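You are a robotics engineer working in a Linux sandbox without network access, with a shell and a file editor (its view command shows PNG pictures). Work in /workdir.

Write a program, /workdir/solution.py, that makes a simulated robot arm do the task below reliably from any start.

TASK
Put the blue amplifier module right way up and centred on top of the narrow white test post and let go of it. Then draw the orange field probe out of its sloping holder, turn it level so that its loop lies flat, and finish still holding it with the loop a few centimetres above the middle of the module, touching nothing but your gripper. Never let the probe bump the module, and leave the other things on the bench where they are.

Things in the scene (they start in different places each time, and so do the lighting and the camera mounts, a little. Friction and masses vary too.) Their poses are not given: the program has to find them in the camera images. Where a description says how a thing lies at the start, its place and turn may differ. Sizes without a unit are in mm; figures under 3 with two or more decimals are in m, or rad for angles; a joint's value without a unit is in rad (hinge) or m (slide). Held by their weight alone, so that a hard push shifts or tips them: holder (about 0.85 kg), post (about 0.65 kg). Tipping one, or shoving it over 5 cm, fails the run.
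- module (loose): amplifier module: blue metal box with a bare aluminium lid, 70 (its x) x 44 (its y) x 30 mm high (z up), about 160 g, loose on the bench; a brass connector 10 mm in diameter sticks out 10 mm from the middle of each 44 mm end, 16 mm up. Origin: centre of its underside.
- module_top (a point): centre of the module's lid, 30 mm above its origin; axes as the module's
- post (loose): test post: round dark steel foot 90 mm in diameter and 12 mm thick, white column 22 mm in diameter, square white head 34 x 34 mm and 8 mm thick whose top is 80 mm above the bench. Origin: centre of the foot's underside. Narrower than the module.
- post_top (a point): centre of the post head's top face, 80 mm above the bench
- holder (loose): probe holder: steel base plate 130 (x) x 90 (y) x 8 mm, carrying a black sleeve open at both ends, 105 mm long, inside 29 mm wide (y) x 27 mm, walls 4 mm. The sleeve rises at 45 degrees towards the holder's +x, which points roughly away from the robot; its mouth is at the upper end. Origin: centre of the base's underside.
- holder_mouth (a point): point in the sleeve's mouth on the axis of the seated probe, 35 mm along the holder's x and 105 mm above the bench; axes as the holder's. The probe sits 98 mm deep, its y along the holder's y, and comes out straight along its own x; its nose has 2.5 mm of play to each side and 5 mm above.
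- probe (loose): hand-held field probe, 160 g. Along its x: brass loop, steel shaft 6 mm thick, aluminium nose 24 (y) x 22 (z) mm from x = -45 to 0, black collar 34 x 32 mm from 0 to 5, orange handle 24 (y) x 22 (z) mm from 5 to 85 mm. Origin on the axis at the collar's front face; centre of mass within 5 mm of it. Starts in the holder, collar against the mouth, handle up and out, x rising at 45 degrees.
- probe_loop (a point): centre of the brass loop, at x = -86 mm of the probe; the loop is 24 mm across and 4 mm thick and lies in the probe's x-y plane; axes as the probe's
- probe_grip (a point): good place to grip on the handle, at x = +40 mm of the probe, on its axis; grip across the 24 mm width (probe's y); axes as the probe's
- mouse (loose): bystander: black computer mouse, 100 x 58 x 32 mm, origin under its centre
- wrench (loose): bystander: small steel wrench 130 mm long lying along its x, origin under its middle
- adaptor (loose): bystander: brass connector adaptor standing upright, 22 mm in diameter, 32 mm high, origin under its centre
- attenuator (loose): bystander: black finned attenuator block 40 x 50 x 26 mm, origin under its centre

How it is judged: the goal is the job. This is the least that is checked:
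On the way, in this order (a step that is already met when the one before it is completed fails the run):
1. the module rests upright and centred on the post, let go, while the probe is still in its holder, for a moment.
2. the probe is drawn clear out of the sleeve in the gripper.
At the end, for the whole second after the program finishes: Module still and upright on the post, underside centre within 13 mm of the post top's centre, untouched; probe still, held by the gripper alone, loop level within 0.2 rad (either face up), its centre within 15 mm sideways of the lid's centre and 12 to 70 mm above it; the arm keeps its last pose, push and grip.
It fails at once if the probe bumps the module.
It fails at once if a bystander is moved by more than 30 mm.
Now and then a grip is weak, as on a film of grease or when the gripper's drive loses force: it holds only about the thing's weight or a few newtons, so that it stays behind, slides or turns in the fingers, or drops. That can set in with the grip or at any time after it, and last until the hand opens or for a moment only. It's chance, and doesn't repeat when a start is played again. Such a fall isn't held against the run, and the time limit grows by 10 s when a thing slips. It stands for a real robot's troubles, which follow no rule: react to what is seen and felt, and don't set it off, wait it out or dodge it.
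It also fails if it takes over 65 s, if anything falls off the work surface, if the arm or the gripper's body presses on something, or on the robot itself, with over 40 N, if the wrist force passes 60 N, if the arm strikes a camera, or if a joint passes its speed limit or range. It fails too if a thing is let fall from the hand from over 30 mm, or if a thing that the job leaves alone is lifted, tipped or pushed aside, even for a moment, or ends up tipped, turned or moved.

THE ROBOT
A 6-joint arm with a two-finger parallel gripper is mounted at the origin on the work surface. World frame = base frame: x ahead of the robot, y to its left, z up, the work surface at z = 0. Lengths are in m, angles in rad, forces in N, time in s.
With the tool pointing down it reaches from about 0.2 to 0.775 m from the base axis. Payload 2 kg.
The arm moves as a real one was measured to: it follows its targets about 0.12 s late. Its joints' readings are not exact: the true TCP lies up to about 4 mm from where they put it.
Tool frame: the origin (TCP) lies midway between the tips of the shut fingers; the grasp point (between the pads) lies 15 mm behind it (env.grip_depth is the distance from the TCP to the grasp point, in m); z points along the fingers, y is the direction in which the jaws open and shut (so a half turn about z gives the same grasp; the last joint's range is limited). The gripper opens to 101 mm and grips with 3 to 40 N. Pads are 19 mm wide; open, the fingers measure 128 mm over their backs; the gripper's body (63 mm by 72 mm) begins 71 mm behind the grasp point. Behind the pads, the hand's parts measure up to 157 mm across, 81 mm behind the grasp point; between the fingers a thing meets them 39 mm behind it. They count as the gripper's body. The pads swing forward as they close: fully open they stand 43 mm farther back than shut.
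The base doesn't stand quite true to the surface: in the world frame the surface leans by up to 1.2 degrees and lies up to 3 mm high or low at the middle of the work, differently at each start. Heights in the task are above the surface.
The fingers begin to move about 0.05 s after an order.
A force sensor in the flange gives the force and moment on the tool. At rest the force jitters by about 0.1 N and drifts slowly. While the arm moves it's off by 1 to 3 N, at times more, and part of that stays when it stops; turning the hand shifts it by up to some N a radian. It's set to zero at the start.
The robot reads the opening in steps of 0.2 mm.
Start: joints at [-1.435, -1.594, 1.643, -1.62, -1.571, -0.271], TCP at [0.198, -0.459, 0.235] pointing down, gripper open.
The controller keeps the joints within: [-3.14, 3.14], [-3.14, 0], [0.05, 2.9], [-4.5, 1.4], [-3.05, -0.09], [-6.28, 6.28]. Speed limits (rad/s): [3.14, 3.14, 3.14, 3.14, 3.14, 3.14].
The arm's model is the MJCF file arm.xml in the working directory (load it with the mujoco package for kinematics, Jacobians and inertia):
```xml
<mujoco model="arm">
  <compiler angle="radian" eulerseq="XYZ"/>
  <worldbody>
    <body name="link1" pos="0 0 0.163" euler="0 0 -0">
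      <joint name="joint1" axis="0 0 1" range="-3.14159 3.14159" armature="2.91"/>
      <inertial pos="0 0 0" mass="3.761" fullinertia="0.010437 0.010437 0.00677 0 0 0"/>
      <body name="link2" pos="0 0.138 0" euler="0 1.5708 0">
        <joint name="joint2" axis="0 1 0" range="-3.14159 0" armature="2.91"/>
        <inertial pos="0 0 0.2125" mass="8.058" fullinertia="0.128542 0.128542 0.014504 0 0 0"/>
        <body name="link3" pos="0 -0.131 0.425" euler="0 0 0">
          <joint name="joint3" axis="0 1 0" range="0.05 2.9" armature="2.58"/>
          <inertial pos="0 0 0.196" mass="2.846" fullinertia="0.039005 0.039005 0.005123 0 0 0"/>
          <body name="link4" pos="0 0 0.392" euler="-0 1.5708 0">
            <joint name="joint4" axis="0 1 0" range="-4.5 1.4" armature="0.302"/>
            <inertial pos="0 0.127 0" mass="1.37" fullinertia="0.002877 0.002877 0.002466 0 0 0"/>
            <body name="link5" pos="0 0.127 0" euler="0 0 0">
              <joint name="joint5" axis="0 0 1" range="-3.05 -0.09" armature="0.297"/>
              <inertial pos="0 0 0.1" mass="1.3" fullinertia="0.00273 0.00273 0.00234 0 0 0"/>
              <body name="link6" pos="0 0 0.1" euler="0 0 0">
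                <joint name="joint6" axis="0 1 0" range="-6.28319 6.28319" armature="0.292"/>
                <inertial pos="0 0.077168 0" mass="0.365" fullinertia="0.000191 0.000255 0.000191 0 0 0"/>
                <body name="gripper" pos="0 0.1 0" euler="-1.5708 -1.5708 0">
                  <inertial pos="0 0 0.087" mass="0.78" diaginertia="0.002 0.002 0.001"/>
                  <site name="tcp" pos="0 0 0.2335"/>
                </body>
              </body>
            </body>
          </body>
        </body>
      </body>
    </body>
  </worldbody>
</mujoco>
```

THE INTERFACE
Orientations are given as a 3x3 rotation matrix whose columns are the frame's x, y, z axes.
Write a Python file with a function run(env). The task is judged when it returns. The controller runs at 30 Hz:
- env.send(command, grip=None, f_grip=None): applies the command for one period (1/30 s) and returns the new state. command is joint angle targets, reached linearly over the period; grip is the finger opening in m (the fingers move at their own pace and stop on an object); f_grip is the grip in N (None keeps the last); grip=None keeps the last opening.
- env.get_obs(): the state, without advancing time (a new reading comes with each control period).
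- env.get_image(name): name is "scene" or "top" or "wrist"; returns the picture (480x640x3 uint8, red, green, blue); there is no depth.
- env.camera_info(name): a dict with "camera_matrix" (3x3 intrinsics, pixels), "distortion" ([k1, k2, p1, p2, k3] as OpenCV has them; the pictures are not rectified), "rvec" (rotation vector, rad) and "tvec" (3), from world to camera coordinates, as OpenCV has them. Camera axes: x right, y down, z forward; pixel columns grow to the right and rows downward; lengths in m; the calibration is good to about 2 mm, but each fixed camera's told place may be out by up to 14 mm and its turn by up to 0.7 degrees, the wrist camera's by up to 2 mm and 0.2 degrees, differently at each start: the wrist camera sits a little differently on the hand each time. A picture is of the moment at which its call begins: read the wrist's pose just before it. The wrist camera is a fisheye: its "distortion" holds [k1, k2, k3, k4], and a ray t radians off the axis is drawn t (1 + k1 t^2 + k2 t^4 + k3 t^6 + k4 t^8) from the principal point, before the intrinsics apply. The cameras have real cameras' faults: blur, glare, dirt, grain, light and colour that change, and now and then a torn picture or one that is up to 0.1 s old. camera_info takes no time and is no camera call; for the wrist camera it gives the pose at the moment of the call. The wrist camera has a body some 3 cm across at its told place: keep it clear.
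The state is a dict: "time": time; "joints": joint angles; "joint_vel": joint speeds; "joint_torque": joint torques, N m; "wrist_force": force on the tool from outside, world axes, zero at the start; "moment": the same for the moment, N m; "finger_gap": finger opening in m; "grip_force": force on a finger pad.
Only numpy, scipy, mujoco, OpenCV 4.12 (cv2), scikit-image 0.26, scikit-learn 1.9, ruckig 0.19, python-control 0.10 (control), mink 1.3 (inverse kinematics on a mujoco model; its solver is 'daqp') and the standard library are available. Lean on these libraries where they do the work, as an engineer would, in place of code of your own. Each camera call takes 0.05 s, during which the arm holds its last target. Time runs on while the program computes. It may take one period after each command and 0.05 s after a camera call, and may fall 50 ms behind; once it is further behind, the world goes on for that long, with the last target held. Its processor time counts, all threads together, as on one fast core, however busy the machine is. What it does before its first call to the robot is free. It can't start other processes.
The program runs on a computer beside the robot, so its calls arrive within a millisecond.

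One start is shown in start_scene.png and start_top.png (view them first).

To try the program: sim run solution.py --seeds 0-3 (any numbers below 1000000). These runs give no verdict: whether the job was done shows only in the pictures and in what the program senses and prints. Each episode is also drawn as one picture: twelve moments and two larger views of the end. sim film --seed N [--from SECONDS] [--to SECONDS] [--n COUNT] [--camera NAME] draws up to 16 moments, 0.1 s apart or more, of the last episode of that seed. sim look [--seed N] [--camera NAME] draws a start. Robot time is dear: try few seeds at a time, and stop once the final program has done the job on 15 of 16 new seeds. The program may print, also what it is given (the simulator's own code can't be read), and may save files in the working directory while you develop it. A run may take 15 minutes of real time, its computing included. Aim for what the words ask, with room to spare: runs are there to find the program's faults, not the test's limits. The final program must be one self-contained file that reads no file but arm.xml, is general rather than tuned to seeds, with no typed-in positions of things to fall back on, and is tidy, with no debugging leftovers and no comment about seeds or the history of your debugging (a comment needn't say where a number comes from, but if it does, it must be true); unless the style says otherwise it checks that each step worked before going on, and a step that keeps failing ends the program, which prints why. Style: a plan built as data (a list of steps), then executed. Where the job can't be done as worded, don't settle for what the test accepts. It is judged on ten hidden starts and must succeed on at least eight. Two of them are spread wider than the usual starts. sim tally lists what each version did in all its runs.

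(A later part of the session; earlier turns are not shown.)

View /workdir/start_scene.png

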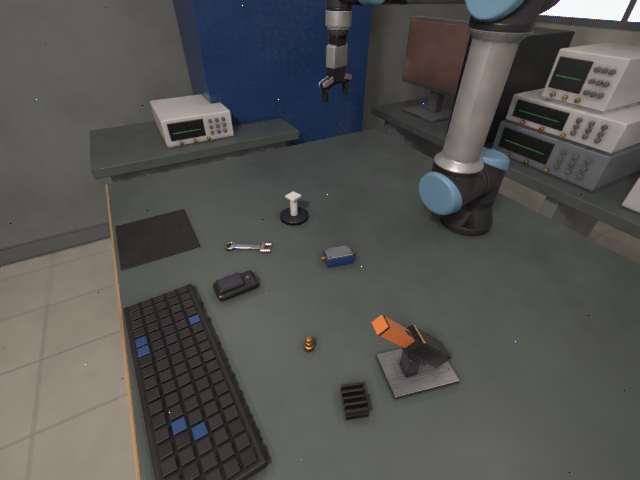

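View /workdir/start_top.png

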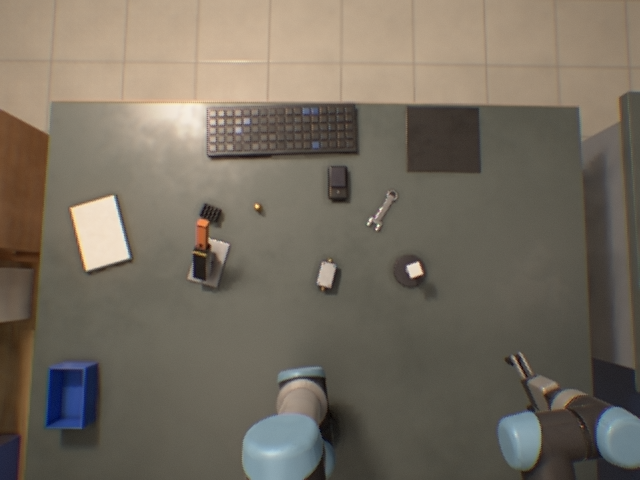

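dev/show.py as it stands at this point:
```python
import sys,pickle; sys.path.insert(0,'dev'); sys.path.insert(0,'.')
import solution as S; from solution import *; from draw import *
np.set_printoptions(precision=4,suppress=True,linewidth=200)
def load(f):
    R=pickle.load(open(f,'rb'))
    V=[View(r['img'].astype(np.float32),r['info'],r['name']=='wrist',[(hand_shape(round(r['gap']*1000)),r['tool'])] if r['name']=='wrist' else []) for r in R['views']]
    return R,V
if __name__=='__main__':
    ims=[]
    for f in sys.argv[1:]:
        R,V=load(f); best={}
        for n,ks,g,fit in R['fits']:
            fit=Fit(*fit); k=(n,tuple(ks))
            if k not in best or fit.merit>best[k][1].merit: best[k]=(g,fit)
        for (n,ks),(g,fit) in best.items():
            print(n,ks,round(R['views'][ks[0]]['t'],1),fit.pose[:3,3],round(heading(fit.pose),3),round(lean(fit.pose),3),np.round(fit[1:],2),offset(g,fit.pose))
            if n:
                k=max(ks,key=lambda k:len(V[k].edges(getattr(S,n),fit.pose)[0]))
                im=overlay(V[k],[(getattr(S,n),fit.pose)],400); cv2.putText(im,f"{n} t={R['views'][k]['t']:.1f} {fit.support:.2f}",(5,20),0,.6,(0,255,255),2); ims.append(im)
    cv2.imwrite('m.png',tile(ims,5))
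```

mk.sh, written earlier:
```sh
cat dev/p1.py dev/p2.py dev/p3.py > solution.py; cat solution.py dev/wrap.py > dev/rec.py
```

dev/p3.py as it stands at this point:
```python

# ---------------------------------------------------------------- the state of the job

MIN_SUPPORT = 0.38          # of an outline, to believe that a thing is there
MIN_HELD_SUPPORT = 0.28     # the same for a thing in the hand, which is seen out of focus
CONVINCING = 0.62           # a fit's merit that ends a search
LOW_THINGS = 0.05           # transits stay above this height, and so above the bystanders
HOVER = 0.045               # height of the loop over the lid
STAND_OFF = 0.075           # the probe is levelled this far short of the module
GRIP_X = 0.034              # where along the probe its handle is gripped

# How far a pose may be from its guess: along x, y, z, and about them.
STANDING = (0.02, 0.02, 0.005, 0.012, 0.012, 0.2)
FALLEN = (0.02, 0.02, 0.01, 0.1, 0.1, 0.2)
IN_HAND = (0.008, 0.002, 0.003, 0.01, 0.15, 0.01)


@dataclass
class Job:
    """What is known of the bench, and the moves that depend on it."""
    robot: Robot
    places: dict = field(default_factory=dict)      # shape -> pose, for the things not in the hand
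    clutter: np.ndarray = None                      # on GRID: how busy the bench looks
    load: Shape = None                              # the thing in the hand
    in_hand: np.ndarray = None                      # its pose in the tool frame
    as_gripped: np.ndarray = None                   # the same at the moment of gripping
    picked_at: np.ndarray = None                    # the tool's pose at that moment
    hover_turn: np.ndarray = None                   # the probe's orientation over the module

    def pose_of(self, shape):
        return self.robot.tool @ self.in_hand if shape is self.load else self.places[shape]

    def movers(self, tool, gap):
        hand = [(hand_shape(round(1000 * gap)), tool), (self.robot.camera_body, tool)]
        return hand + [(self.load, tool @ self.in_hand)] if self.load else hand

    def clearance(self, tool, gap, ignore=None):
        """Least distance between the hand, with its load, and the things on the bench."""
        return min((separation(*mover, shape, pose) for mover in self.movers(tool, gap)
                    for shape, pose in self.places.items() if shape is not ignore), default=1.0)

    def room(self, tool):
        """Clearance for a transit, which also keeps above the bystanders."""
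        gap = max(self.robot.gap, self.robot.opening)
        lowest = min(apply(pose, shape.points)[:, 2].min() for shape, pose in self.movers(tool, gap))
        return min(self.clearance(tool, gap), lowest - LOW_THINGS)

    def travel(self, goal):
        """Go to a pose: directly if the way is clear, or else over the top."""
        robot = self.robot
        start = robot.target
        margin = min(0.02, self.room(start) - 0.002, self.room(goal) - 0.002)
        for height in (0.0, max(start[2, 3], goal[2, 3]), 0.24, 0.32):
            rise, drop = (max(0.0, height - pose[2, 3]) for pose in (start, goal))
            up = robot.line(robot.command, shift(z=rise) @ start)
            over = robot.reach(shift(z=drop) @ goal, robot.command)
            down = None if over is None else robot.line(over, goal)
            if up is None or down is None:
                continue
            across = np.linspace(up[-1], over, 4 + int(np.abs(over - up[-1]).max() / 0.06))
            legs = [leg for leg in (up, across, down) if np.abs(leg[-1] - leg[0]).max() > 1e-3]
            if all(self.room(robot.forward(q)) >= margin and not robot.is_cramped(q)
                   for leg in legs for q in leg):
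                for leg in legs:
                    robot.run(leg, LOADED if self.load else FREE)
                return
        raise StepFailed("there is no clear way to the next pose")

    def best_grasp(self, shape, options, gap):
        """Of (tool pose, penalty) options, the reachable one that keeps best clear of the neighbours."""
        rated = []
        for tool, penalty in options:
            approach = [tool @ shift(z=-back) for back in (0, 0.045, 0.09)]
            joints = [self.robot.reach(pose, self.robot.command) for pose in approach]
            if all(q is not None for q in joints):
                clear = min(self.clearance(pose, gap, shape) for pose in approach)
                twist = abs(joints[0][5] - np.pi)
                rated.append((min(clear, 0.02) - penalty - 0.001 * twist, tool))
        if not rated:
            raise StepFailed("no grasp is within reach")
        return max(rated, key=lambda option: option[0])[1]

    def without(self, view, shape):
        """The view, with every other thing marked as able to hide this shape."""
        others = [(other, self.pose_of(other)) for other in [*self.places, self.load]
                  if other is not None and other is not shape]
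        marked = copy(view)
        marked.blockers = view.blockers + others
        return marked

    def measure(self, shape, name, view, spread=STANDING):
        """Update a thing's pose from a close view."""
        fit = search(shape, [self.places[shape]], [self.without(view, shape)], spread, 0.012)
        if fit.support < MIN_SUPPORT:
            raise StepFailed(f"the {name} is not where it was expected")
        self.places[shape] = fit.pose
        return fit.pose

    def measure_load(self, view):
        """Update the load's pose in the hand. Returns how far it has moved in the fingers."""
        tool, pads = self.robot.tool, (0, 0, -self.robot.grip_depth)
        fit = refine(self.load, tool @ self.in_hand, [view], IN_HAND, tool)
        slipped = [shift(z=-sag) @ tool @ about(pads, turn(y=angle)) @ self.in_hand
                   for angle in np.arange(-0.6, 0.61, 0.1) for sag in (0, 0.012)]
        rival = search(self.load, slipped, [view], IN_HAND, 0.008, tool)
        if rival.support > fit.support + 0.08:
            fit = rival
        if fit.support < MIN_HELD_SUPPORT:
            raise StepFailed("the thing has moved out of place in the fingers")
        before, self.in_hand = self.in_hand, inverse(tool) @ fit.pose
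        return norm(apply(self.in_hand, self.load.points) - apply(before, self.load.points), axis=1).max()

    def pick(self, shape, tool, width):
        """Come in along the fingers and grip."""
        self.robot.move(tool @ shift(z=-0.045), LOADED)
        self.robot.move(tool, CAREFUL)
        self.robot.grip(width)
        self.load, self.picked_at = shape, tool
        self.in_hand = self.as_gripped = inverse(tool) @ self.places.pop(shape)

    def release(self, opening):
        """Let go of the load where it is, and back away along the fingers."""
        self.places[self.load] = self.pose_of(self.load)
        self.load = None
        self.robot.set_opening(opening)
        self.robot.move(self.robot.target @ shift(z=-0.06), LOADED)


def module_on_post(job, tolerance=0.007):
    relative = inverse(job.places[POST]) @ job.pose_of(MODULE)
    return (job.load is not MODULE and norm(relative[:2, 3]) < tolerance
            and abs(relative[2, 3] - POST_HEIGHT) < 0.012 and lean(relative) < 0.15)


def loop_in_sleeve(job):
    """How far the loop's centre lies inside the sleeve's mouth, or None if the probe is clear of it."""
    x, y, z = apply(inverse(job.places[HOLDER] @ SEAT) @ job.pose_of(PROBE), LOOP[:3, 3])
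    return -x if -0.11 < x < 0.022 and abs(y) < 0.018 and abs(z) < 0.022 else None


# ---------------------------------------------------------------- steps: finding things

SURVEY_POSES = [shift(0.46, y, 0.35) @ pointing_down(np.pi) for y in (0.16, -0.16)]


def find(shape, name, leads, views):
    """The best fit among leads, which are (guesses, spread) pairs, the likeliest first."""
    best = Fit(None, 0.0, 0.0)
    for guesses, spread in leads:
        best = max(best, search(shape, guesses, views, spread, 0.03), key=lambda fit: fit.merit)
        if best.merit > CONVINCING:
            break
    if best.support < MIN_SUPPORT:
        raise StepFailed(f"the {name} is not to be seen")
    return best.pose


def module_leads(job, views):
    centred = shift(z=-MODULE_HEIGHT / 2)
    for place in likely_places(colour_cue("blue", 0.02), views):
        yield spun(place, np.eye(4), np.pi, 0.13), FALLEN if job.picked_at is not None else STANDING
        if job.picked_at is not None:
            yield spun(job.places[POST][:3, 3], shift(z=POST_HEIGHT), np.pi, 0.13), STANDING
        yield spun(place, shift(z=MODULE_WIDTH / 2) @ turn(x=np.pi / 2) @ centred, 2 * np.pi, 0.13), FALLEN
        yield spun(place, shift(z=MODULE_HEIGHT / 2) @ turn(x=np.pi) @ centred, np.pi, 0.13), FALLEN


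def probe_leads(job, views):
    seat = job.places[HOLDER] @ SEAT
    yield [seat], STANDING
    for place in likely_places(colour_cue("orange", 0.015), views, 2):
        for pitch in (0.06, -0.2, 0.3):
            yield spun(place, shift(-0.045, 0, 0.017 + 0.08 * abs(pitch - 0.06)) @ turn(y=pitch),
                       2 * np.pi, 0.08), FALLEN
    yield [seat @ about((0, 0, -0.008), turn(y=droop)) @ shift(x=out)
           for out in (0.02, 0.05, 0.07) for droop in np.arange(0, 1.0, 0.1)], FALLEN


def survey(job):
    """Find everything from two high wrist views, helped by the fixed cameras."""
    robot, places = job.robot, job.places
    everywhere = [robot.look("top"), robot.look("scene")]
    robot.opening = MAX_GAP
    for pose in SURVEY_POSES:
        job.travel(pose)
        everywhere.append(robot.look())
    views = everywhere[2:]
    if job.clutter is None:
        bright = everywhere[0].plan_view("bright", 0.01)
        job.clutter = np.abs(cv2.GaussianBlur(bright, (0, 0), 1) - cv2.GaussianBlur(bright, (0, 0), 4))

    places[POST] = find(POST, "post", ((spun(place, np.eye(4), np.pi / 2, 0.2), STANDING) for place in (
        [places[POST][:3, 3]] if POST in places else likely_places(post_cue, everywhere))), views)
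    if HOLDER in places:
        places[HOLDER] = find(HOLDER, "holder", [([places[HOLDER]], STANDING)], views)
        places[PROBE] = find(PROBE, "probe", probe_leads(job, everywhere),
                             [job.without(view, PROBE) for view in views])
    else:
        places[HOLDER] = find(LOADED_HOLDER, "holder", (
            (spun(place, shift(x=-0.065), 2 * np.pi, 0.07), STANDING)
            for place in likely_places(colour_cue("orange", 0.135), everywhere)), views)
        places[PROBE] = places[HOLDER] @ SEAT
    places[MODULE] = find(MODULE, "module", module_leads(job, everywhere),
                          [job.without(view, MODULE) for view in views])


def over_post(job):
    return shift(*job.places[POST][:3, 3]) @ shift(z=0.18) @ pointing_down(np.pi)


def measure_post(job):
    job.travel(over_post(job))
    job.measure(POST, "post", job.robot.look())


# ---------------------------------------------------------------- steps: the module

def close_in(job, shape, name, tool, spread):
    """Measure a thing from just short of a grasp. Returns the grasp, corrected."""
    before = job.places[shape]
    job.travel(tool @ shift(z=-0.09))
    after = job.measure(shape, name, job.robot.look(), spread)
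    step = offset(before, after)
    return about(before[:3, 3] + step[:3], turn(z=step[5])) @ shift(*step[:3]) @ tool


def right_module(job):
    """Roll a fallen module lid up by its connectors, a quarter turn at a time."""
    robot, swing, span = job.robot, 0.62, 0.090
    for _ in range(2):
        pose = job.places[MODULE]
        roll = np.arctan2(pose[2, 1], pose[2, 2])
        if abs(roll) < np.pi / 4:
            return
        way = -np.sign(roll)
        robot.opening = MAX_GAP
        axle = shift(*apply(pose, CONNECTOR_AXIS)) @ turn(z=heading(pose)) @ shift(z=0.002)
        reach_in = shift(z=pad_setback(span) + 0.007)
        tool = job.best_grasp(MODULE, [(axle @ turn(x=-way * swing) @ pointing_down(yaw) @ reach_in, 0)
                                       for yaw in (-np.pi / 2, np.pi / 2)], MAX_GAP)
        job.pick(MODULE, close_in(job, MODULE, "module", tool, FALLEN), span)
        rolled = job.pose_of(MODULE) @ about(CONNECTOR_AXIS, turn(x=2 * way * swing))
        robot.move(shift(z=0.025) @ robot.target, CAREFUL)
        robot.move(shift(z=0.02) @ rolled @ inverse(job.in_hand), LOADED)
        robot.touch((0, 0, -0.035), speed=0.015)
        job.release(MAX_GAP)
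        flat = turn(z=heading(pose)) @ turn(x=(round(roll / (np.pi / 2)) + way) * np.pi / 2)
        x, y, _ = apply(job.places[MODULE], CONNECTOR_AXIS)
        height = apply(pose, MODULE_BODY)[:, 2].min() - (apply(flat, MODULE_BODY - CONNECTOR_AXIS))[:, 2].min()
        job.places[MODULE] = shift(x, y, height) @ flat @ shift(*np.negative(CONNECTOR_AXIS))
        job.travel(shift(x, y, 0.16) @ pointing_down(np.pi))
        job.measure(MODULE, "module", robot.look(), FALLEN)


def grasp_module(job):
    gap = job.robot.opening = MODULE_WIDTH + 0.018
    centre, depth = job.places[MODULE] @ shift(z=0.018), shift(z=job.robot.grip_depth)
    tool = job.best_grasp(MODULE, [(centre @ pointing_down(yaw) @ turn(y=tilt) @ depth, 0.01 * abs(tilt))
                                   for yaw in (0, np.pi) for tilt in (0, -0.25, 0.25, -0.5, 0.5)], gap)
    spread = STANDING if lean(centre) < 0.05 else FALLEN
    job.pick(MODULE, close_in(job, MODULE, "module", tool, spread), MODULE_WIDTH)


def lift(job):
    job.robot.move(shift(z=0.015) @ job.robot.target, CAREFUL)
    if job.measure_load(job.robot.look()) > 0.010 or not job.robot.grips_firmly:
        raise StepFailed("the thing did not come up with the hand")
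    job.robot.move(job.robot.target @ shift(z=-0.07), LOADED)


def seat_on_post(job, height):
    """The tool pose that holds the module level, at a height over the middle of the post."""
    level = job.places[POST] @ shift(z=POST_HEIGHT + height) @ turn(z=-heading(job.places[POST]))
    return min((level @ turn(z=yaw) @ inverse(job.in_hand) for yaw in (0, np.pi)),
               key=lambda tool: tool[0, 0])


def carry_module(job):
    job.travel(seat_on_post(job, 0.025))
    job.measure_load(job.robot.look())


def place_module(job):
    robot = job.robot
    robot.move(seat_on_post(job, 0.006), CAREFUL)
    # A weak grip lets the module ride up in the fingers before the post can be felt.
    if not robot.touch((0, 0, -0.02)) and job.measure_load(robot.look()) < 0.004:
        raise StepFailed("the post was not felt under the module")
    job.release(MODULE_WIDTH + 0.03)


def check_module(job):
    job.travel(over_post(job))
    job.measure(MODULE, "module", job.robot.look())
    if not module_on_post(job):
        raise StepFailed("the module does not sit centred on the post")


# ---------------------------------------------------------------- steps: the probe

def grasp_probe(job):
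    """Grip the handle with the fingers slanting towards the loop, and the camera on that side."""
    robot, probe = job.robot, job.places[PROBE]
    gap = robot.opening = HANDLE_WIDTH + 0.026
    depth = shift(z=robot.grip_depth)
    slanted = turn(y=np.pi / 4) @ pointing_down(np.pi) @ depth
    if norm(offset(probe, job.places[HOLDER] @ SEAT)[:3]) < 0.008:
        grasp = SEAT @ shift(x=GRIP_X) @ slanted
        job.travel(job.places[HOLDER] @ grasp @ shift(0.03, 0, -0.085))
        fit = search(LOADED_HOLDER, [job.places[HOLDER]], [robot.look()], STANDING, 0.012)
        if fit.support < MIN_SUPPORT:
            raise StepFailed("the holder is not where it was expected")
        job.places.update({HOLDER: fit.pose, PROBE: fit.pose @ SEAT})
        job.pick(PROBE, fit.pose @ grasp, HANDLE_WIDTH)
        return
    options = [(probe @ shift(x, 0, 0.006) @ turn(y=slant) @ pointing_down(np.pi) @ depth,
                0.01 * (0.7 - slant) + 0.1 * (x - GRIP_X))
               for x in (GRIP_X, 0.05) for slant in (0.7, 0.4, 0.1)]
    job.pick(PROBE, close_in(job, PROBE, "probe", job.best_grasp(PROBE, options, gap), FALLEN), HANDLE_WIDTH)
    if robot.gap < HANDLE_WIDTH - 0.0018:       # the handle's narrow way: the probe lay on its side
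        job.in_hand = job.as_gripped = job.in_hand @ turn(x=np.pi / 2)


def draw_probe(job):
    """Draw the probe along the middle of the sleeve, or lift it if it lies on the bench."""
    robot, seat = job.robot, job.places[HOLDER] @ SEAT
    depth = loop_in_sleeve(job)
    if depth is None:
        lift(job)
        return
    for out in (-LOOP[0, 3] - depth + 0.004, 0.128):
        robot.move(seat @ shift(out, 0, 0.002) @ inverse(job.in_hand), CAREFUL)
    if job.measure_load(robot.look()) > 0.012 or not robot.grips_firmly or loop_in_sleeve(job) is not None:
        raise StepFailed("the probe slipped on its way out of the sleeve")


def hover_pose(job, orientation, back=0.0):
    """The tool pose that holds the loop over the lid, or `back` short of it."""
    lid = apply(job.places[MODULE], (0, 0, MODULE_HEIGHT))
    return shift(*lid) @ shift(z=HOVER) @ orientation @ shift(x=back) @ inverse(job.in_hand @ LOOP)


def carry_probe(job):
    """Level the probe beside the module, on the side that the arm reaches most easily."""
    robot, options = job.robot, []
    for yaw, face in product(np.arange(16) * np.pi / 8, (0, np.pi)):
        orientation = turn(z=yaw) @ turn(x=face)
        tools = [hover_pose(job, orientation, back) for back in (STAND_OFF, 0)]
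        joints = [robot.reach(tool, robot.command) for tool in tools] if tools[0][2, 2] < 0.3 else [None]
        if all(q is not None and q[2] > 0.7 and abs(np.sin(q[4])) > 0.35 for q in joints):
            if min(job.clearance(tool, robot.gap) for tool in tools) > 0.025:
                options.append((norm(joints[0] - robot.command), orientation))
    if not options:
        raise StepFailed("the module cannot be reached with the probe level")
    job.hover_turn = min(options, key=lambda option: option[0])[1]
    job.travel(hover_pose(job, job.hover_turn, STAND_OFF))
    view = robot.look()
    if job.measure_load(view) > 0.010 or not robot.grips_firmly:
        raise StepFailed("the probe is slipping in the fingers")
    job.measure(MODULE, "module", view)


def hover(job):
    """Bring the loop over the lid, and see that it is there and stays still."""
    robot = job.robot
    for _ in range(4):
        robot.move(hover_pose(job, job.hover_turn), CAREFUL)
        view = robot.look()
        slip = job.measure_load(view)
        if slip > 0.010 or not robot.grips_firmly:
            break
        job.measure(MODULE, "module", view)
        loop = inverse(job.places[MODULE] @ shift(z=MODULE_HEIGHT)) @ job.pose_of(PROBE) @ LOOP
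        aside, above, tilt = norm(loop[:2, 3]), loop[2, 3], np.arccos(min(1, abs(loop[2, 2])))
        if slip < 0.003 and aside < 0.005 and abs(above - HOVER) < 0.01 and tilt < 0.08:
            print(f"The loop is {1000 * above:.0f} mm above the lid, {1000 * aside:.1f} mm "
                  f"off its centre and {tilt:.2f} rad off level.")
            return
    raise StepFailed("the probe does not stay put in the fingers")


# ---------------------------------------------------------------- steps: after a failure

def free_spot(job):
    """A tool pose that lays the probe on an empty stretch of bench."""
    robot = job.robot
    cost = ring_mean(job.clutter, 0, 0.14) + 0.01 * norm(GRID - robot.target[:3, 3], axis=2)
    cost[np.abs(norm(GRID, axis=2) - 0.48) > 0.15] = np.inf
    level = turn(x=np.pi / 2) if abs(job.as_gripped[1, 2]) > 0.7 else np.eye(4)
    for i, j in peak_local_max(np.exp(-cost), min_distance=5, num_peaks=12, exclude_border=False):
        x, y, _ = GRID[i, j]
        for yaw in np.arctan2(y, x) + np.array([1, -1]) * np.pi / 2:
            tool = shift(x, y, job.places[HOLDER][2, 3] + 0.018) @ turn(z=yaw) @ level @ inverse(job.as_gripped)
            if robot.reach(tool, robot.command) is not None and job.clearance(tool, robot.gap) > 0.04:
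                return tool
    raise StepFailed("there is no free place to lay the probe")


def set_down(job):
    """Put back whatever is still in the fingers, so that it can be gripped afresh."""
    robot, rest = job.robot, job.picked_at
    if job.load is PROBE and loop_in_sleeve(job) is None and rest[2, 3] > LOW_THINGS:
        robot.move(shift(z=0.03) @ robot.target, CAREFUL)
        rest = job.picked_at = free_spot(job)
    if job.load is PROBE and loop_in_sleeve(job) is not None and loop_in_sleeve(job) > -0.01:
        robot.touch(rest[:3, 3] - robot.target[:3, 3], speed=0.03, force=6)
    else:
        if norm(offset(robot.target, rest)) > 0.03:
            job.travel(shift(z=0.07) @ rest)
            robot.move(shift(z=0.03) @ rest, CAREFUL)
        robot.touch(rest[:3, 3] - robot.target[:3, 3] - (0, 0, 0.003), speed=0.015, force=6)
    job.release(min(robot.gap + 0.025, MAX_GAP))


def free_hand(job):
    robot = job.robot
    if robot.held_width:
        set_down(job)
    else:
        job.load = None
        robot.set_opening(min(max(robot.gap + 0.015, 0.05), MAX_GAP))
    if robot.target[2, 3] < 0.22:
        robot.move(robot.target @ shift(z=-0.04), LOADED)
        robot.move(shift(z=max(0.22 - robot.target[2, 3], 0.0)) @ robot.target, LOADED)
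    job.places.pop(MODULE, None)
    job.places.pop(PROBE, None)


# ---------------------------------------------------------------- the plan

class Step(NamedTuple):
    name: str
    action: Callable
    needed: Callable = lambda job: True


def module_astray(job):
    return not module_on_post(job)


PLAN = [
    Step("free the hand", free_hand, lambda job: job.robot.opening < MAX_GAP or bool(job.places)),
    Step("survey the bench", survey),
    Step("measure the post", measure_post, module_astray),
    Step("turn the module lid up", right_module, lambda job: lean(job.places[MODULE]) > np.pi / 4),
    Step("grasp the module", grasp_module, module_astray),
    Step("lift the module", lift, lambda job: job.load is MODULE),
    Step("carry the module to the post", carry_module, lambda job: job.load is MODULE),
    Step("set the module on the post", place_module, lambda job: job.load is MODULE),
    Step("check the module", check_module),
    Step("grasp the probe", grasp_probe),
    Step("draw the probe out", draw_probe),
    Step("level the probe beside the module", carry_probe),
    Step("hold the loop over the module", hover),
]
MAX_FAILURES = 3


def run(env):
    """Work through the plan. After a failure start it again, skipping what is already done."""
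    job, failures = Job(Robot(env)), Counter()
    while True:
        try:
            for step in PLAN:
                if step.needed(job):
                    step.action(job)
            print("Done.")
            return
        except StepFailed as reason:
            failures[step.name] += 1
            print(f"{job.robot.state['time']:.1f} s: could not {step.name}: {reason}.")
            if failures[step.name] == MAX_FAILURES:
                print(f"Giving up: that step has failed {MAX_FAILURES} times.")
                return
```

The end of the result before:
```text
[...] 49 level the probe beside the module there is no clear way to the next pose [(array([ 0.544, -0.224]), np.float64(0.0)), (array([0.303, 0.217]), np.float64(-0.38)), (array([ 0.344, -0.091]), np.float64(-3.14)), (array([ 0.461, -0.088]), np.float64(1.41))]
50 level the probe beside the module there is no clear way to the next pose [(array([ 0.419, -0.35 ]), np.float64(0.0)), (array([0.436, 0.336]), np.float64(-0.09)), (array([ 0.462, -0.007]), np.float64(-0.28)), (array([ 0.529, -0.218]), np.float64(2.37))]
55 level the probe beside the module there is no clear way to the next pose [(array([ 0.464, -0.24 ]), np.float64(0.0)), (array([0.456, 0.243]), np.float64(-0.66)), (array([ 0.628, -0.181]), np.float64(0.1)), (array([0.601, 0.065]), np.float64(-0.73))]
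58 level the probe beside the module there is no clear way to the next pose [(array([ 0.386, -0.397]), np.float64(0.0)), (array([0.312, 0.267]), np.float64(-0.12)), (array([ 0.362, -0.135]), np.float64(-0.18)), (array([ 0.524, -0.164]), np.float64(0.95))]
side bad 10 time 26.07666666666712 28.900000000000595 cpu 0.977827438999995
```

```bash
cd /workdir; python - <<'E'
s=open('dev/p3.py').read()
def rep(a,b,new):
    global s
    i=s.index(a); j=s.index(b,i); s=s[:i]+new+s[j:]
rep('    def travel(','    def best_grasp','''    def route(self, goal):
        """Legs of joint knots to a pose, direct if the way is clear or else over the top; or None."""
        robot = self.robot
        start = robot.target
        margin = min(0.02, self.room(start) - 0.002, self.room(goal) - 0.002)
        for height in (0.0, max(start[2, 3], goal[2, 3]), 0.24, 0.30, 0.38):
            rise, drop = (max(0.0, height - pose[2, 3]) for pose in (start, goal))
            up = robot.line(robot.command, shift(z=rise) @ start)
            over = robot.reach(shift(z=drop) @ goal, robot.command)
            down = None if over is None else robot.line(over, goal)
            if up is None or down is None:
                continue
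            across = np.linspace(up[-1], over, 4 + int(np.abs(over - up[-1]).max() / 0.06))
            legs = [leg for leg in (up, across, down) if np.abs(leg[-1] - leg[0]).max() > 1e-3]
            if all(self.room(robot.forward(q)) >= margin and not robot.is_cramped(q)
                   for leg in legs for q in leg):
                return legs
        return None

    def travel(self, *goals):
        """Go to the first of the poses to which there is a clear way. Returns its number."""
        for number, legs in enumerate(map(self.route, goals)):
            if legs is not None:
                for leg in legs:
                    self.robot.run(leg, LOADED if self.load else FREE)
                return number
        raise StepFailed("there is no clear way to the next pose")

''')
rep('    if not options:\n        raise StepFailed("the module cannot','    view = robot.look()\n    if job.measure_load(view) > 0.010','''    options.sort(key=lambda option: option[0])
    job.hover_turn = options[job.travel(*(hover_pose(job, option[1], STAND_OFF) for option in options))][1]
''')
rep('    cost[np.abs(norm(GRID','    raise StepFailed("there is no free','''    spots, cost = GRID[::6, ::6].reshape(-1, 3), cost[::6, ::6].ravel()
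    level = turn(x=np.pi / 2) if abs(job.as_gripped[1, 2]) > 0.7 else np.eye(4)
    for x, y, _ in spots[np.argsort(cost)]:
        for yaw in np.arctan2(y, x) + np.array([1, -1]) * np.pi / 2:
            tool = shift(x, y, job.places[HOLDER][2, 3] + 0.018) @ turn(z=yaw) @ level @ inverse(job.as_gripped)
            if (0.33 < np.hypot(x, y) < 0.62 and abs(y) < 0.3 and job.clearance(tool, robot.gap) > 0.04
                    and robot.reach(tool, robot.command) is not None):
                return tool
''')
open('dev/p3.py','w').write(s)
E
sh dev/mk.sh; export OMP_NUM_THREADS=1 OPENBLAS_NUM_THREADS=1; for m in down bench side roll; do python dev/kin.py $m 100 > k_$m.txt 2>&1 & done; wait; tail -n 12 k_*.txt | cut -c1-260;  sim run dev/rec.py --seeds 0,10 | tee out.txt; python dev/show.py $(grep -o 'data/r.*pkl' out.txt)
```

View /workdir/m.png

```text
==> k_bench.txt <==
bench bad 0 time 24.31600000000037 28.26666666666723 cpu 0.5999543989999978

==> k_down.txt <==
down bad 0 time 26.350666666667138 30.13333333333399 cpu 0.7198779090000045

==> k_roll.txt <==
38 turn the module lid up no grasp is within reach [(array([ 0.434, -0.176]), np.float64(0.0)), (array([0.481, 0.358]), np.float64(0.37)), (array([0.398, 0.049]), np.float64(-1.27)), (array([0.514, 0.37 ]), np.float64(0.37))]
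68 turn the module lid up no grasp is within reach [(array([ 0.516, -0.309]), np.float64(0.0)), (array([0.426, 0.268]), np.float64(0.0)), (array([ 0.371, -0.135]), np.float64(-2.1)), (array([0.461, 0.268]), np.float64(0.0))]
80 turn the module lid up there is no clear way to the next pose [(array([ 0.426, -0.219]), np.float64(0.0)), (array([0.37 , 0.161]), np.float64(-0.63)), (array([ 0.44 , -0.089]), np.float64(-0.19)), (array([0.399, 0.141]), np.float64(-0.63))]
81 turn the module lid up no grasp is within reach [(array([ 0.431, -0.154]), np.float64(0.0)), (array([0.568, 0.252]), np.float64(0.31)), (array([0.427, 0.081]), np.float64(-1.56)), (array([0.601, 0.263]), np.float64(0.31))]
83 turn the module lid up the pose is out of reach [(array([ 0.424, -0.238]), np.float64(0.0)), (array([0.556, 0.199]), np.float64(-0.23)), (array([0.418, 0.   ]), np.float64(1.35)), (array([0.59 , 0.191]), np.float64(-0.23))]
86 turn the module lid up the pose is out of reach [(array([ 0.517, -0.107]), np.float64(0.0)), (array([0.44, 0.2 ]), np.float64(-0.23)), (array([ 0.398, -0.084]), np.float64(1.22)), (array([0.474, 0.192]), np.float64(-0.23))]
89 turn the module lid up no grasp is within reach [(array([ 0.508, -0.33 ]), np.float64(0.0)), (array([0.432, 0.314]), np.float64(-0.34)), (array([ 0.374, -0.073]), np.float64(-2.11)), (array([0.465, 0.303]), np.float64(-0.34))]
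91 turn the module lid up the pose is out of reach [(array([ 0.508, -0.35 ]), np.float64(0.0)), (array([0.499, 0.224]), np.float64(-0.51)), (array([ 0.361, -0.038]), np.float64(0.8)), (array([0.529, 0.207]), np.float64(-0.51))]
92 turn the module lid up there is no clear way to the next pose [(array([ 0.342, -0.35 ]), np.float64(0.0)), (array([0.429, 0.337]), np.float64(-0.61)), (array([0.564, 0.067]), np.float64(-3.03)), (array([0.458, 0.317]), np.float64(-0.61))]
93 turn the module lid up no grasp is within reach [(array([ 0.513, -0.184]), np.float64(0.0)), (array([0.573, 0.126]), np.float64(-0.24)), (array([0.387, 0.055]), np.float64(-1.82)), (array([0.607, 0.117]), np.float64(-0.24))]
94 turn the module lid up the pose is out of reach [(array([ 0.554, -0.087]), np.float64(0.0)), (array([0.325, 0.266]), np.float64(-0.19)), (array([ 0.398, -0.117]), np.float64(1.21)), (array([0.36 , 0.259]), np.float64(-0.19))]
roll bad 12 time 39.68863636363667 47.83333333333318 cpu 1.0206812409999912

==> k_side.txt <==
37 level the probe beside the module there is no clear way to the next pose [(array([ 0.458, -0.227]), np.float64(0.0)), (array([0.52 , 0.267]), np.float64(-0.59)), (array([ 0.508, -0.046]), np.float64(2.14)), (array([ 0.605, -0.095]), np.float64(0.55))]
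75 level the probe beside the module there is no clear way to the next pose [(array([ 0.597, -0.272]), np.float64(0.0)), (array([0.533, 0.327]), np.float64(0.68)), (array([0.441, 0.069]), np.float64(-1.61)), (array([0.612, 0.136]), np.float64(1.32))]
94 level the probe beside the module there is no clear way to the next pose [(array([ 0.51 , -0.298]), np.float64(0.0)), (array([0.414, 0.268]), np.float64(-0.15)), (array([0.344, 0.016]), np.float64(-2.67)), (array([0.668, 0.029]), np.float64(-0.12))]
side bad 3 time 26.18625429553311 29.60000000000063 cpu 0.8267886900000008
seed 0: ran (30.34 s, 2.33 s of it while the program computed)
  peaks (forces smoothed over 0.04 s; joint_speed as a share of its limit): {'wrist_N': 10.14, 'joint_speed': 0.75}
  printed:
    The loop is 43 mm above the lid, 1.7 mm off its centre and 0.04 rad off level.
    Done.
    steps [0.0, 4.1, 6.4, 10.2, 11.5, 14.1, 17.1, 17.7, 21.0, 23.5, 26.9] in-hand [4.8, 2.5, 4.2, 5.3, 2.4]
    end 29.0417
    data/r17986256434.pkl
seed 10: ran (32.11 s, 1.76 s of it while the program computed)
  peaks (forces smoothed over 0.04 s; joint_speed as a share of its limit): {'wrist_N': 11.13, 'joint_speed': 0.75}
  printed:
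    The loop is 46 mm above the lid, 1.5 mm off its centre and 0.02 rad off level.
    Done.
    steps [0.0, 4.1, 5.9, 11.4, 12.8, 16.9, 20.1, 20.6, 24.1, 26.6, 28.6] in-hand [1.6, 0.5, 2.9, 0.6, 0.1]
    end 30.8083
    data/r17987444951.pkl
seed 0 drawn, picture: /workdir/pics/film_8_0.png
seed 10 drawn, picture: /workdir/pics/film_8_10.png
2 run
POST (2, 3) 2.8 [ 0.4973 -0.2345  0.0065] 0.754 0.008 [0.61 0.  ] [-0.0027 -0.0005  0.0065  0.0066 -0.004  -0.2463]
LOADED_HOLDER (2, 3) 2.8 [0.537  0.1005 0.0071] -0.517 0.014 [ 0.64 -0.69] [-0.0024  0.0019  0.0071  0.0001 -0.0142  0.026 ]
MODULE (2, 3) 2.8 [ 0.5086 -0.0553  0.006 ] 1.576 0.004 [0.58 0.59] [ 0.0006  0.0007  0.006  -0.0038 -0.0012  0.1457]
POST (4,) 6.4 [ 0.5004 -0.2328  0.0016] 0.771 0.01 [0.55 0.  ] [ 0.0019 -0.0007 -0.0048  0.0041  0.0055  0.017 ]
MODULE (5,) 8.4 [ 0.5101 -0.0547  0.0041] 1.58 0.008 [0.65 0.64] [ 0.0003 -0.0005 -0.002  -0.0035  0.0039  0.0039]
MODULE (6,) 10.8 [ 0.5116 -0.0548  0.0188] 1.583 0.008 [0.63 0.45] [ 0.0009 -0.0002 -0.0001  0.012   0.0039  0.0033]
MODULE (7,) 14.1 [ 0.5003 -0.2338  0.105 ] 3.141 0.024 [0.67 0.84] [-0.0001  0.     -0.0015 -0.0014  0.0215 -0.0001]
MODULE (8,) 17.7 [ 0.4997 -0.2335  0.0798] -3.137 0.019 [0.74 0.75] [-0.0011  0.0003  0.0026  0.0096  0.0001  0.0049]
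LOADED_HOLDER (9,) 19.1 [0.5366 0.1027 0.0026] -0.516 0.009 [ 0.75 -1.  ] [-0.0003 -0.0003 -0.0045  0.005   0.0072  0.001 ]
PROBE (10,) 23.5 [0.6439 0.0411 0.2023] -0.525 0.782 [0.46 0.29] [-0.0008  0.0007  0.0026  0.0048  0.0054  0.001 ]
PROBE (11,) 26.9 [ 0.4375 -0.3845  0.1555] -1.963 0.043 [0.55 0.29] [ 0.0005  0.0011 -0.0026 -0.0529  0.0223  0.0001]
MODULE (11,) 26.9 [ 0.5004 -0.2345  0.0809] -3.138 0.024 [0.69 0.6 ] [-0.0004 -0.001   0.0011  0.0046  0.0005 -0.001 ]
PROBE (12,) 28.7 [ 0.4674 -0.3146  0.1552] -1.961 0.018 [0.5  0.29] [-0.      0.0001 -0.0006 -0.0172  0.0061  0.0022]
MODULE (12,) 28.7 [ 0.4996 -0.235   0.0811] -3.133 0.022 [0.66 0.64] [-0.0008 -0.0005  0.0002 -0.0016 -0.0017  0.0049]
POST (2, 3) 2.8 [ 0.3712 -0.2576  0.0062] 1.351 0.027 [0.66 0.  ] [-0.0038  0.0024  0.0062  0.0002  0.027   0.1507]
LOADED_HOLDER (2, 3) 2.8 [0.4847 0.1289 0.0037] -0.3 0.014 [ 0.71 -0.07] [-0.0035 -0.0036  0.0037  0.0134 -0.0045  0.103 ]
MODULE (2, 3) 2.8 [0.5968 0.0454 0.0019] 2.843 0.006 [0.6  0.88] [ 0.0018 -0.0006  0.0019  0.0055  0.0021 -0.0166]
POST (4,) 5.9 [ 0.3736 -0.2571  0.0059] 1.345 0.017 [0.55 0.  ] [ 0.0001  0.0005 -0.0003  0.0064 -0.0106 -0.0055]
MODULE (5,) 9.7 [0.5945 0.0505 0.    ] 2.838 0.019 [0.75 0.77] [-0.0011  0.0003 -0.0019  0.0136  0.0005 -0.0052]
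MODULE (6,) 12.1 [0.5933 0.0524 0.0141] 2.834 0.076 [0.67 0.85] [ 0.0006 -0.0002 -0.0008 -0.0124 -0.0322 -0.0045]
MODULE (7,) 16.9 [ 0.3752 -0.2575  0.111 ] 0.002 0.014 [0.59 1.  ] [-0.0001  0.      0.0003 -0.0024 -0.0031  0.0021]
MODULE (8,) 20.6 [ 0.3753 -0.2587  0.0779] -0.005 0.025 [0.71 0.94] [ 0.001   0.0004 -0.0025  0.0107  0.0062 -0.005 ]
LOADED_HOLDER (9,) 22.3 [ 0.4828  0.1291 -0.0007] -0.3 0.009 [ 0.74 -0.85] [-0.0007 -0.001  -0.0044 -0.0064  0.0092 -0.0002]
PROBE (10,) 26.6 [0.603  0.09   0.1976] -0.306 0.774 [0.61 0.43] [-0.0001  0.0007  0.0024 -0.0035  0.0046 -0.005 ]
PROBE (11,) 28.6 [ 0.5249 -0.1974  0.153 ] 0.39 0.005 [0.71 1.  ] [ 0.0003  0.0001  0.0003 -0.0039 -0.0024 -0.0021]
MODULE (11,) 28.6 [ 0.3709 -0.2613  0.0789] -0.013 0.024 [0.77 0.78] [ 0.0005  0.001   0.001  -0.0024 -0.0001 -0.0086]
PROBE (12,) 30.5 [ 0.4511 -0.2287  0.1538] 0.393 0.001 [0.67 1.  ] [ 0.0001 -0.     -0.      0.0013 -0.0002 -0.0001]
MODULE (12,) 30.5 [ 0.3715 -0.2609  0.0774] -0.005 0.024 [0.68 0.6 ] [-0.0018 -0.0008 -0.0015  0.0015 -0.0007  0.0078]
```

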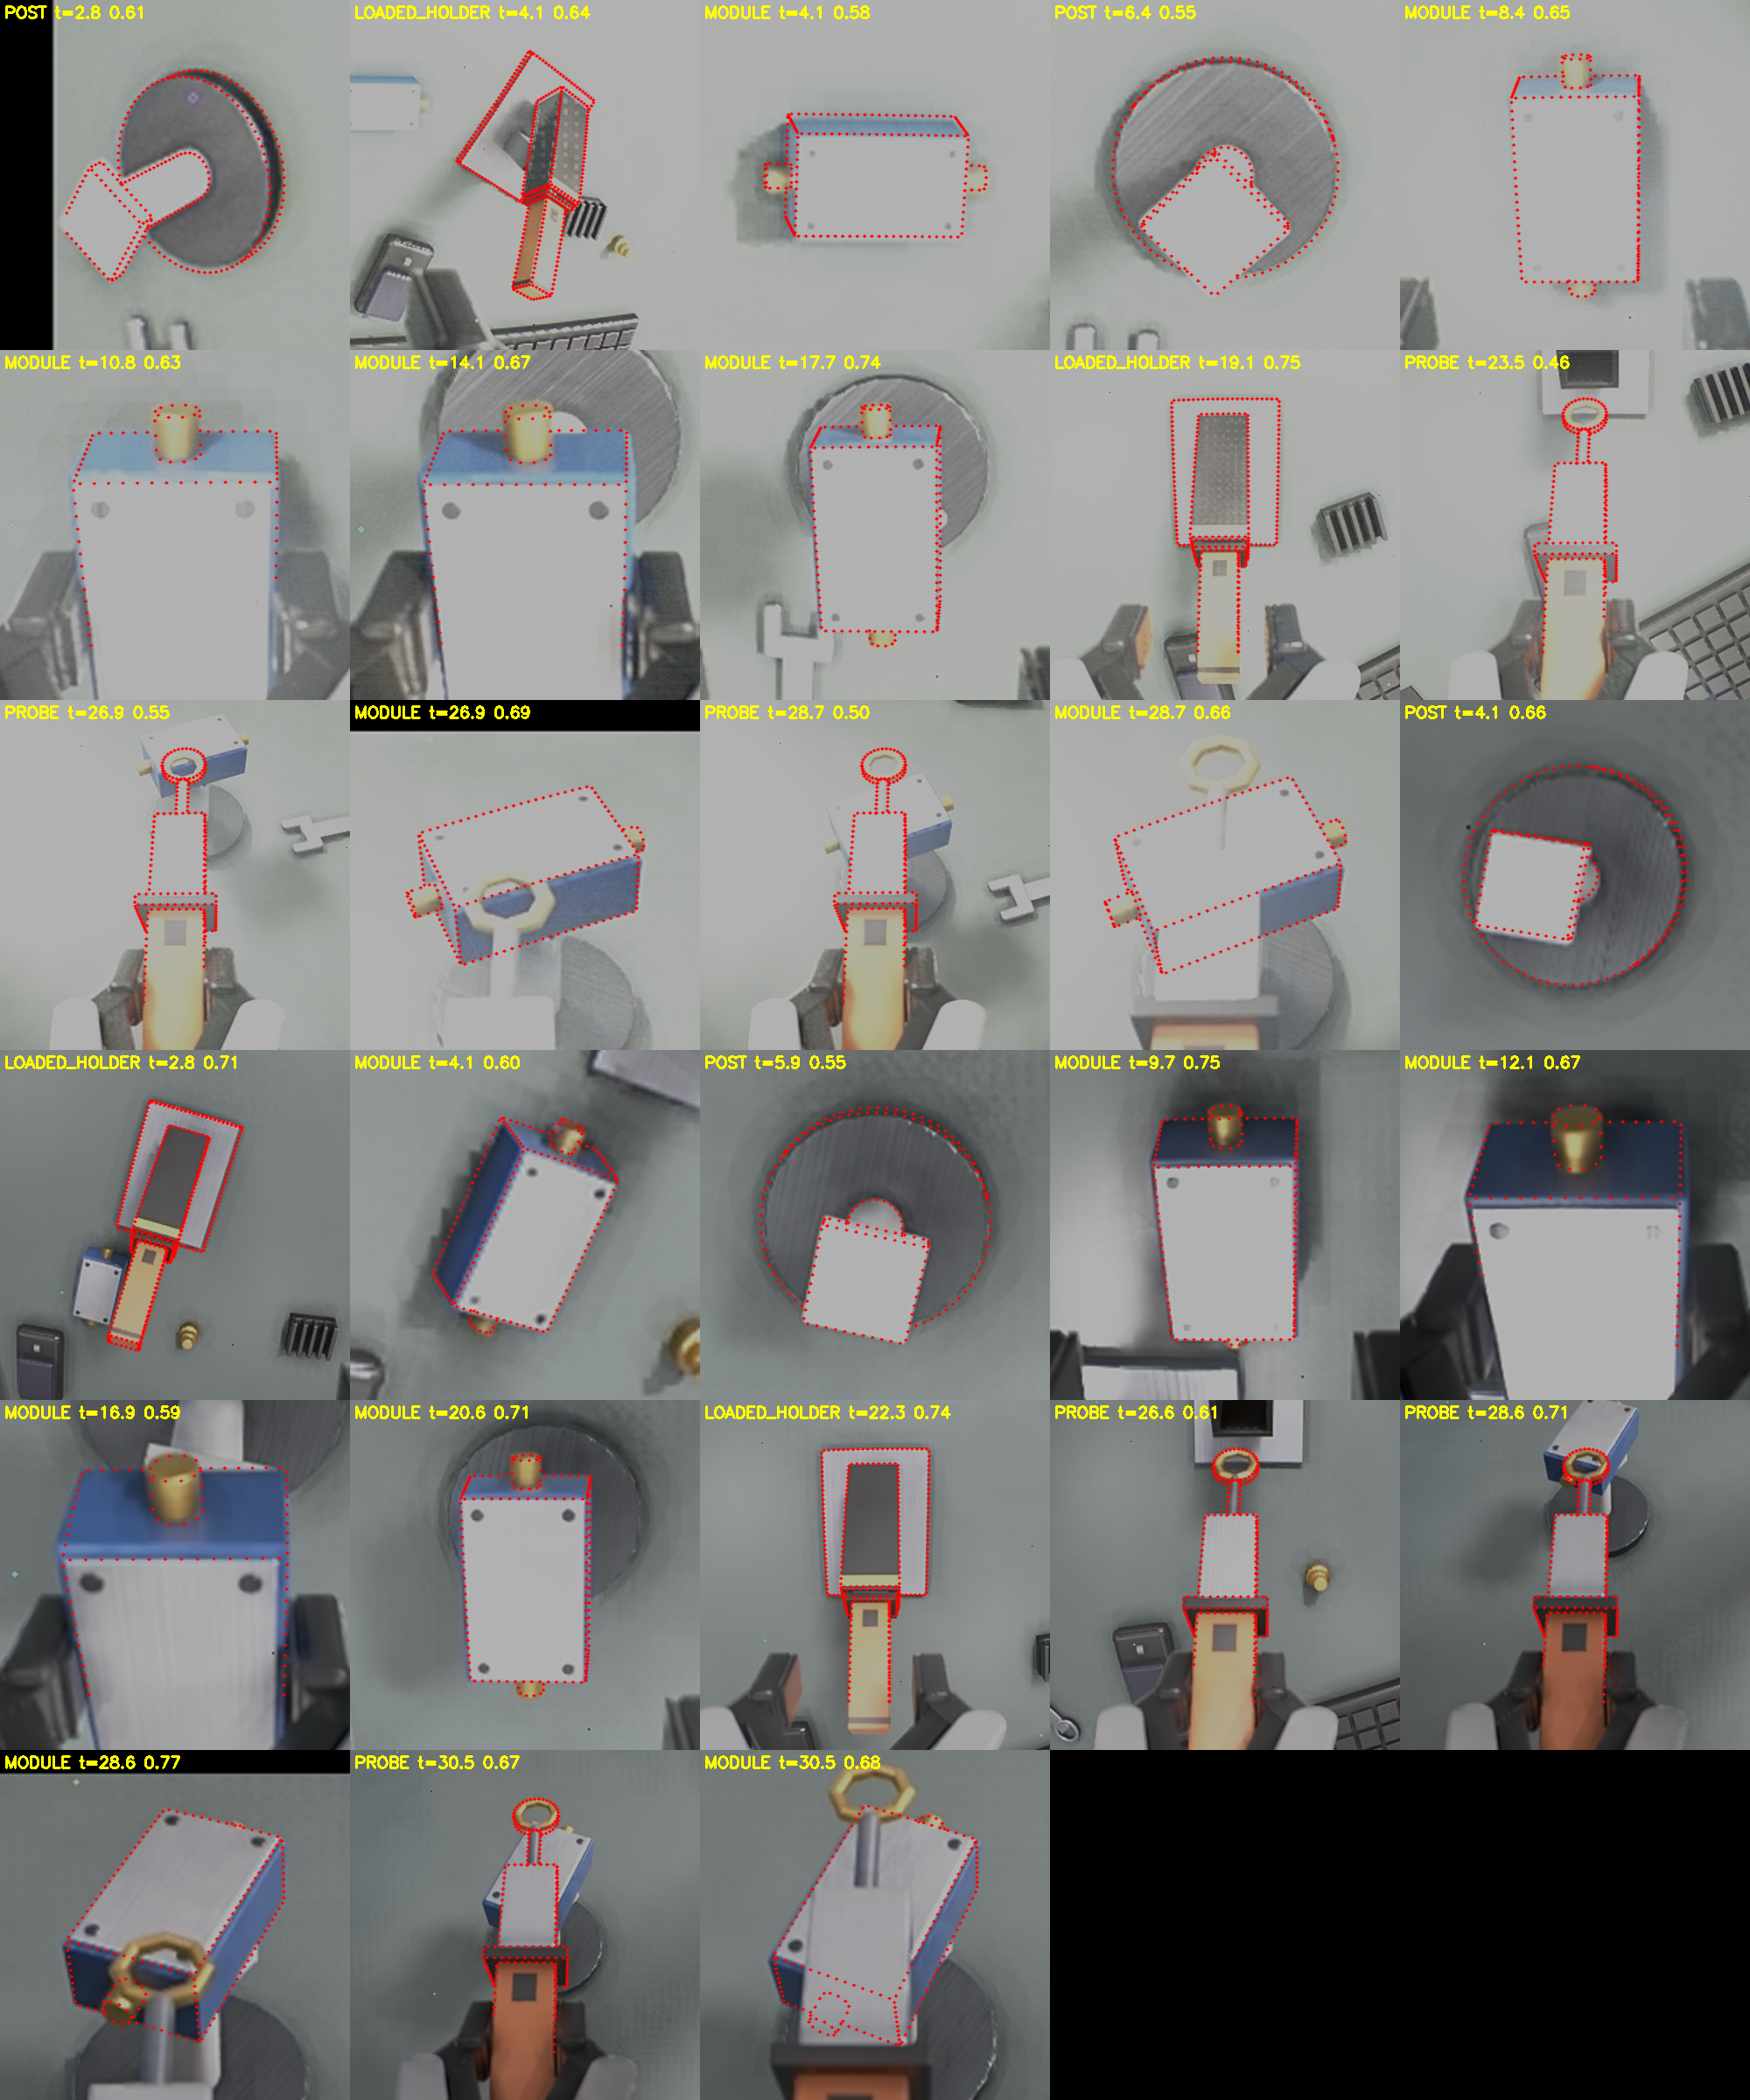

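View /workdir/pics/film_8_10.png

```bash
cd /workdir; sim run dev/rec.py --seeds 1-6 | tee out.txt
```

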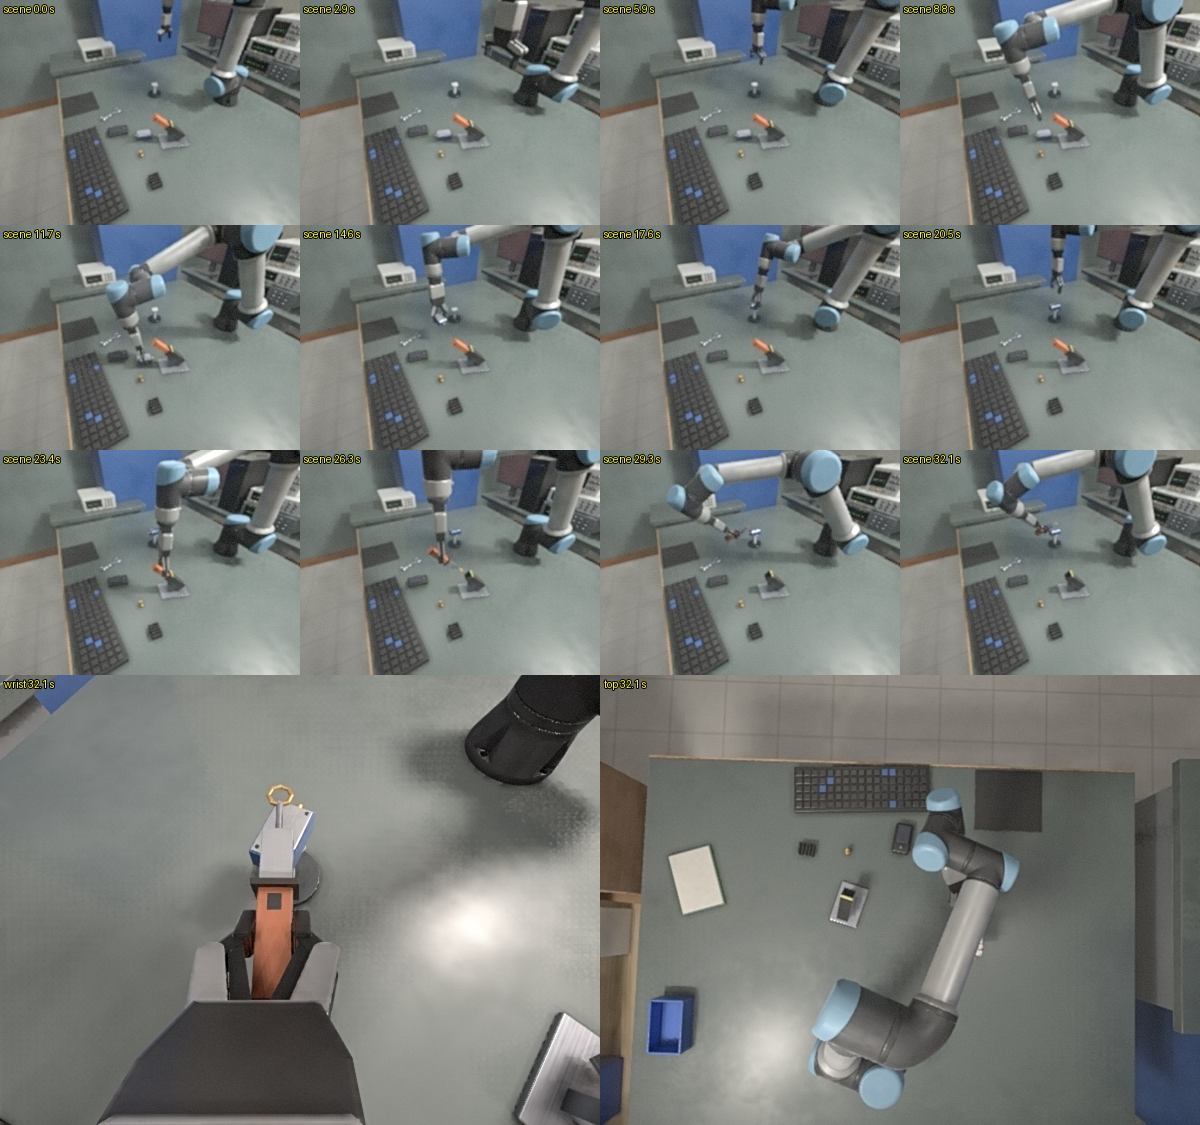

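```text
seed 1: ran (32.6 s, 1.82 s of it while the program computed)
  peaks (forces smoothed over 0.04 s; joint_speed as a share of its limit): {'wrist_N': 9.13, 'joint_speed': 0.75}
  printed:
    The loop is 44 mm above the lid, 0.8 mm off its centre and 0.02 rad off level.
    Done.
    steps [0.0, 4.1, 6.0, 10.0, 11.3, 13.8, 17.1, 17.6, 21.7, 24.2, 29.1] in-hand [4.1, 4.8, 4.1, 1.2, 0.9]
    end 31.3
    data/r18111156048.pkl
seed 2: ran (31.05 s, 2.6 s of it while the program computed)
  peaks (forces smoothed over 0.04 s; joint_speed as a share of its limit): {'wrist_N': 14.43, 'joint_speed': 0.75}
  printed:
    The loop is 45 mm above the lid, 2.0 mm off its centre and 0.01 rad off level.
    Done.
    steps [0.0, 4.1, 6.6, 10.9, 12.2, 15.6, 19.0, 19.5, 22.9, 25.4, 27.4] in-hand [2.4, 2.6, 4.3, 0.9, 0.4]
    end 29.75
    data/r18097965071.pkl
seed 3: ran (43.27 s, 3.53 s of it while the program computed)
  peaks (forces smoothed over 0.04 s; joint_speed as a share of its limit): {'wrist_N': 33.21, 'joint_speed': 0.75}
  printed:
    10.6 s: could not lift the module: the thing did not come up with the hand.
    The loop is 46 mm above the lid, 0.2 mm off its centre and 0.01 rad off level.
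    Done.
    steps [0.0, 4.1, 6.3, 9.9, 10.6, 14.1, 17.1, 19.0, 22.6, 24.0, 26.4, 29.6, 30.2, 33.8, 36.3, 39.8] in-hand [11.3, 8.5, 1.4, 6.1, 1.5, 0.3]
    end 41.9667
    data/r18135532606.pkl
seed 4: ran (29.32 s, 1.64 s of it while the program computed)
  peaks (forces smoothed over 0.04 s; joint_speed as a share of its limit): {'wrist_N': 18.36, 'joint_speed': 0.75}
  printed:
    The loop is 47 mm above the lid, 1.7 mm off its centre and 0.01 rad off level.
    Done.
    steps [0.0, 4.1, 5.8, 9.7, 11.0, 13.7, 17.2, 17.8, 21.1, 23.6, 25.9] in-hand [2.2, 0.8, 3.1, 2.0, 1.9]
    end 28.025
    data/r18102689333.pkl
seed 5: ran (32.6 s, 1.92 s of it while the program computed)
  peaks (forces smoothed over 0.04 s; joint_speed as a share of its limit): {'wrist_N': 16.73, 'joint_speed': 0.75}
  printed:
    The loop is 45 mm above the lid, 1.7 mm off its centre and 0.02 rad off level.
    Done.
    steps [0.0, 4.1, 6.3, 12.2, 13.6, 17.0, 20.4, 21.0, 24.6, 27.1, 29.2] in-hand [2.9, 0.6, 3.6, 0.8, 0.8]
    end 31.3
    data/r18193070772.pkl
seed 6: ran (31.01 s, 5.92 s of it while the program computed)
  peaks (forces smoothed over 0.04 s; joint_speed as a share of its limit): {'wrist_N': 33.86, 'joint_speed': 0.75}
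  printed:
    12.0 s: could not lift the module: the thing did not come up with the hand.
    18.9 s: could not survey the bench: the module is not to be seen.
    23.8 s: could not survey the bench: the module is not to be seen.
    28.2 s: could not survey the bench: the module is not to be seen.
    Giving up: that step has failed 3 times.
    steps [0.0, 4.1, 6.6, 11.3, 12.0, 15.4, 18.9, 21.1, 23.8, 25.5] in-hand [25.2]
    end 29.7083
    data/r18217750134.pkl
seed 1 drawn, picture: /workdir/pics/film_14_1.png
seed 2 drawn, picture: /workdir/pics/film_14_2.png
seed 3 drawn, picture: /workdir/pics/film_14_3.png
seed 4 drawn, picture: /workdir/pics/film_14_4.png
seed 5 drawn, picture: /workdir/pics/film_14_5.png
seed 6 drawn, picture: /workdir/pics/film_14_6.png
6 run
```

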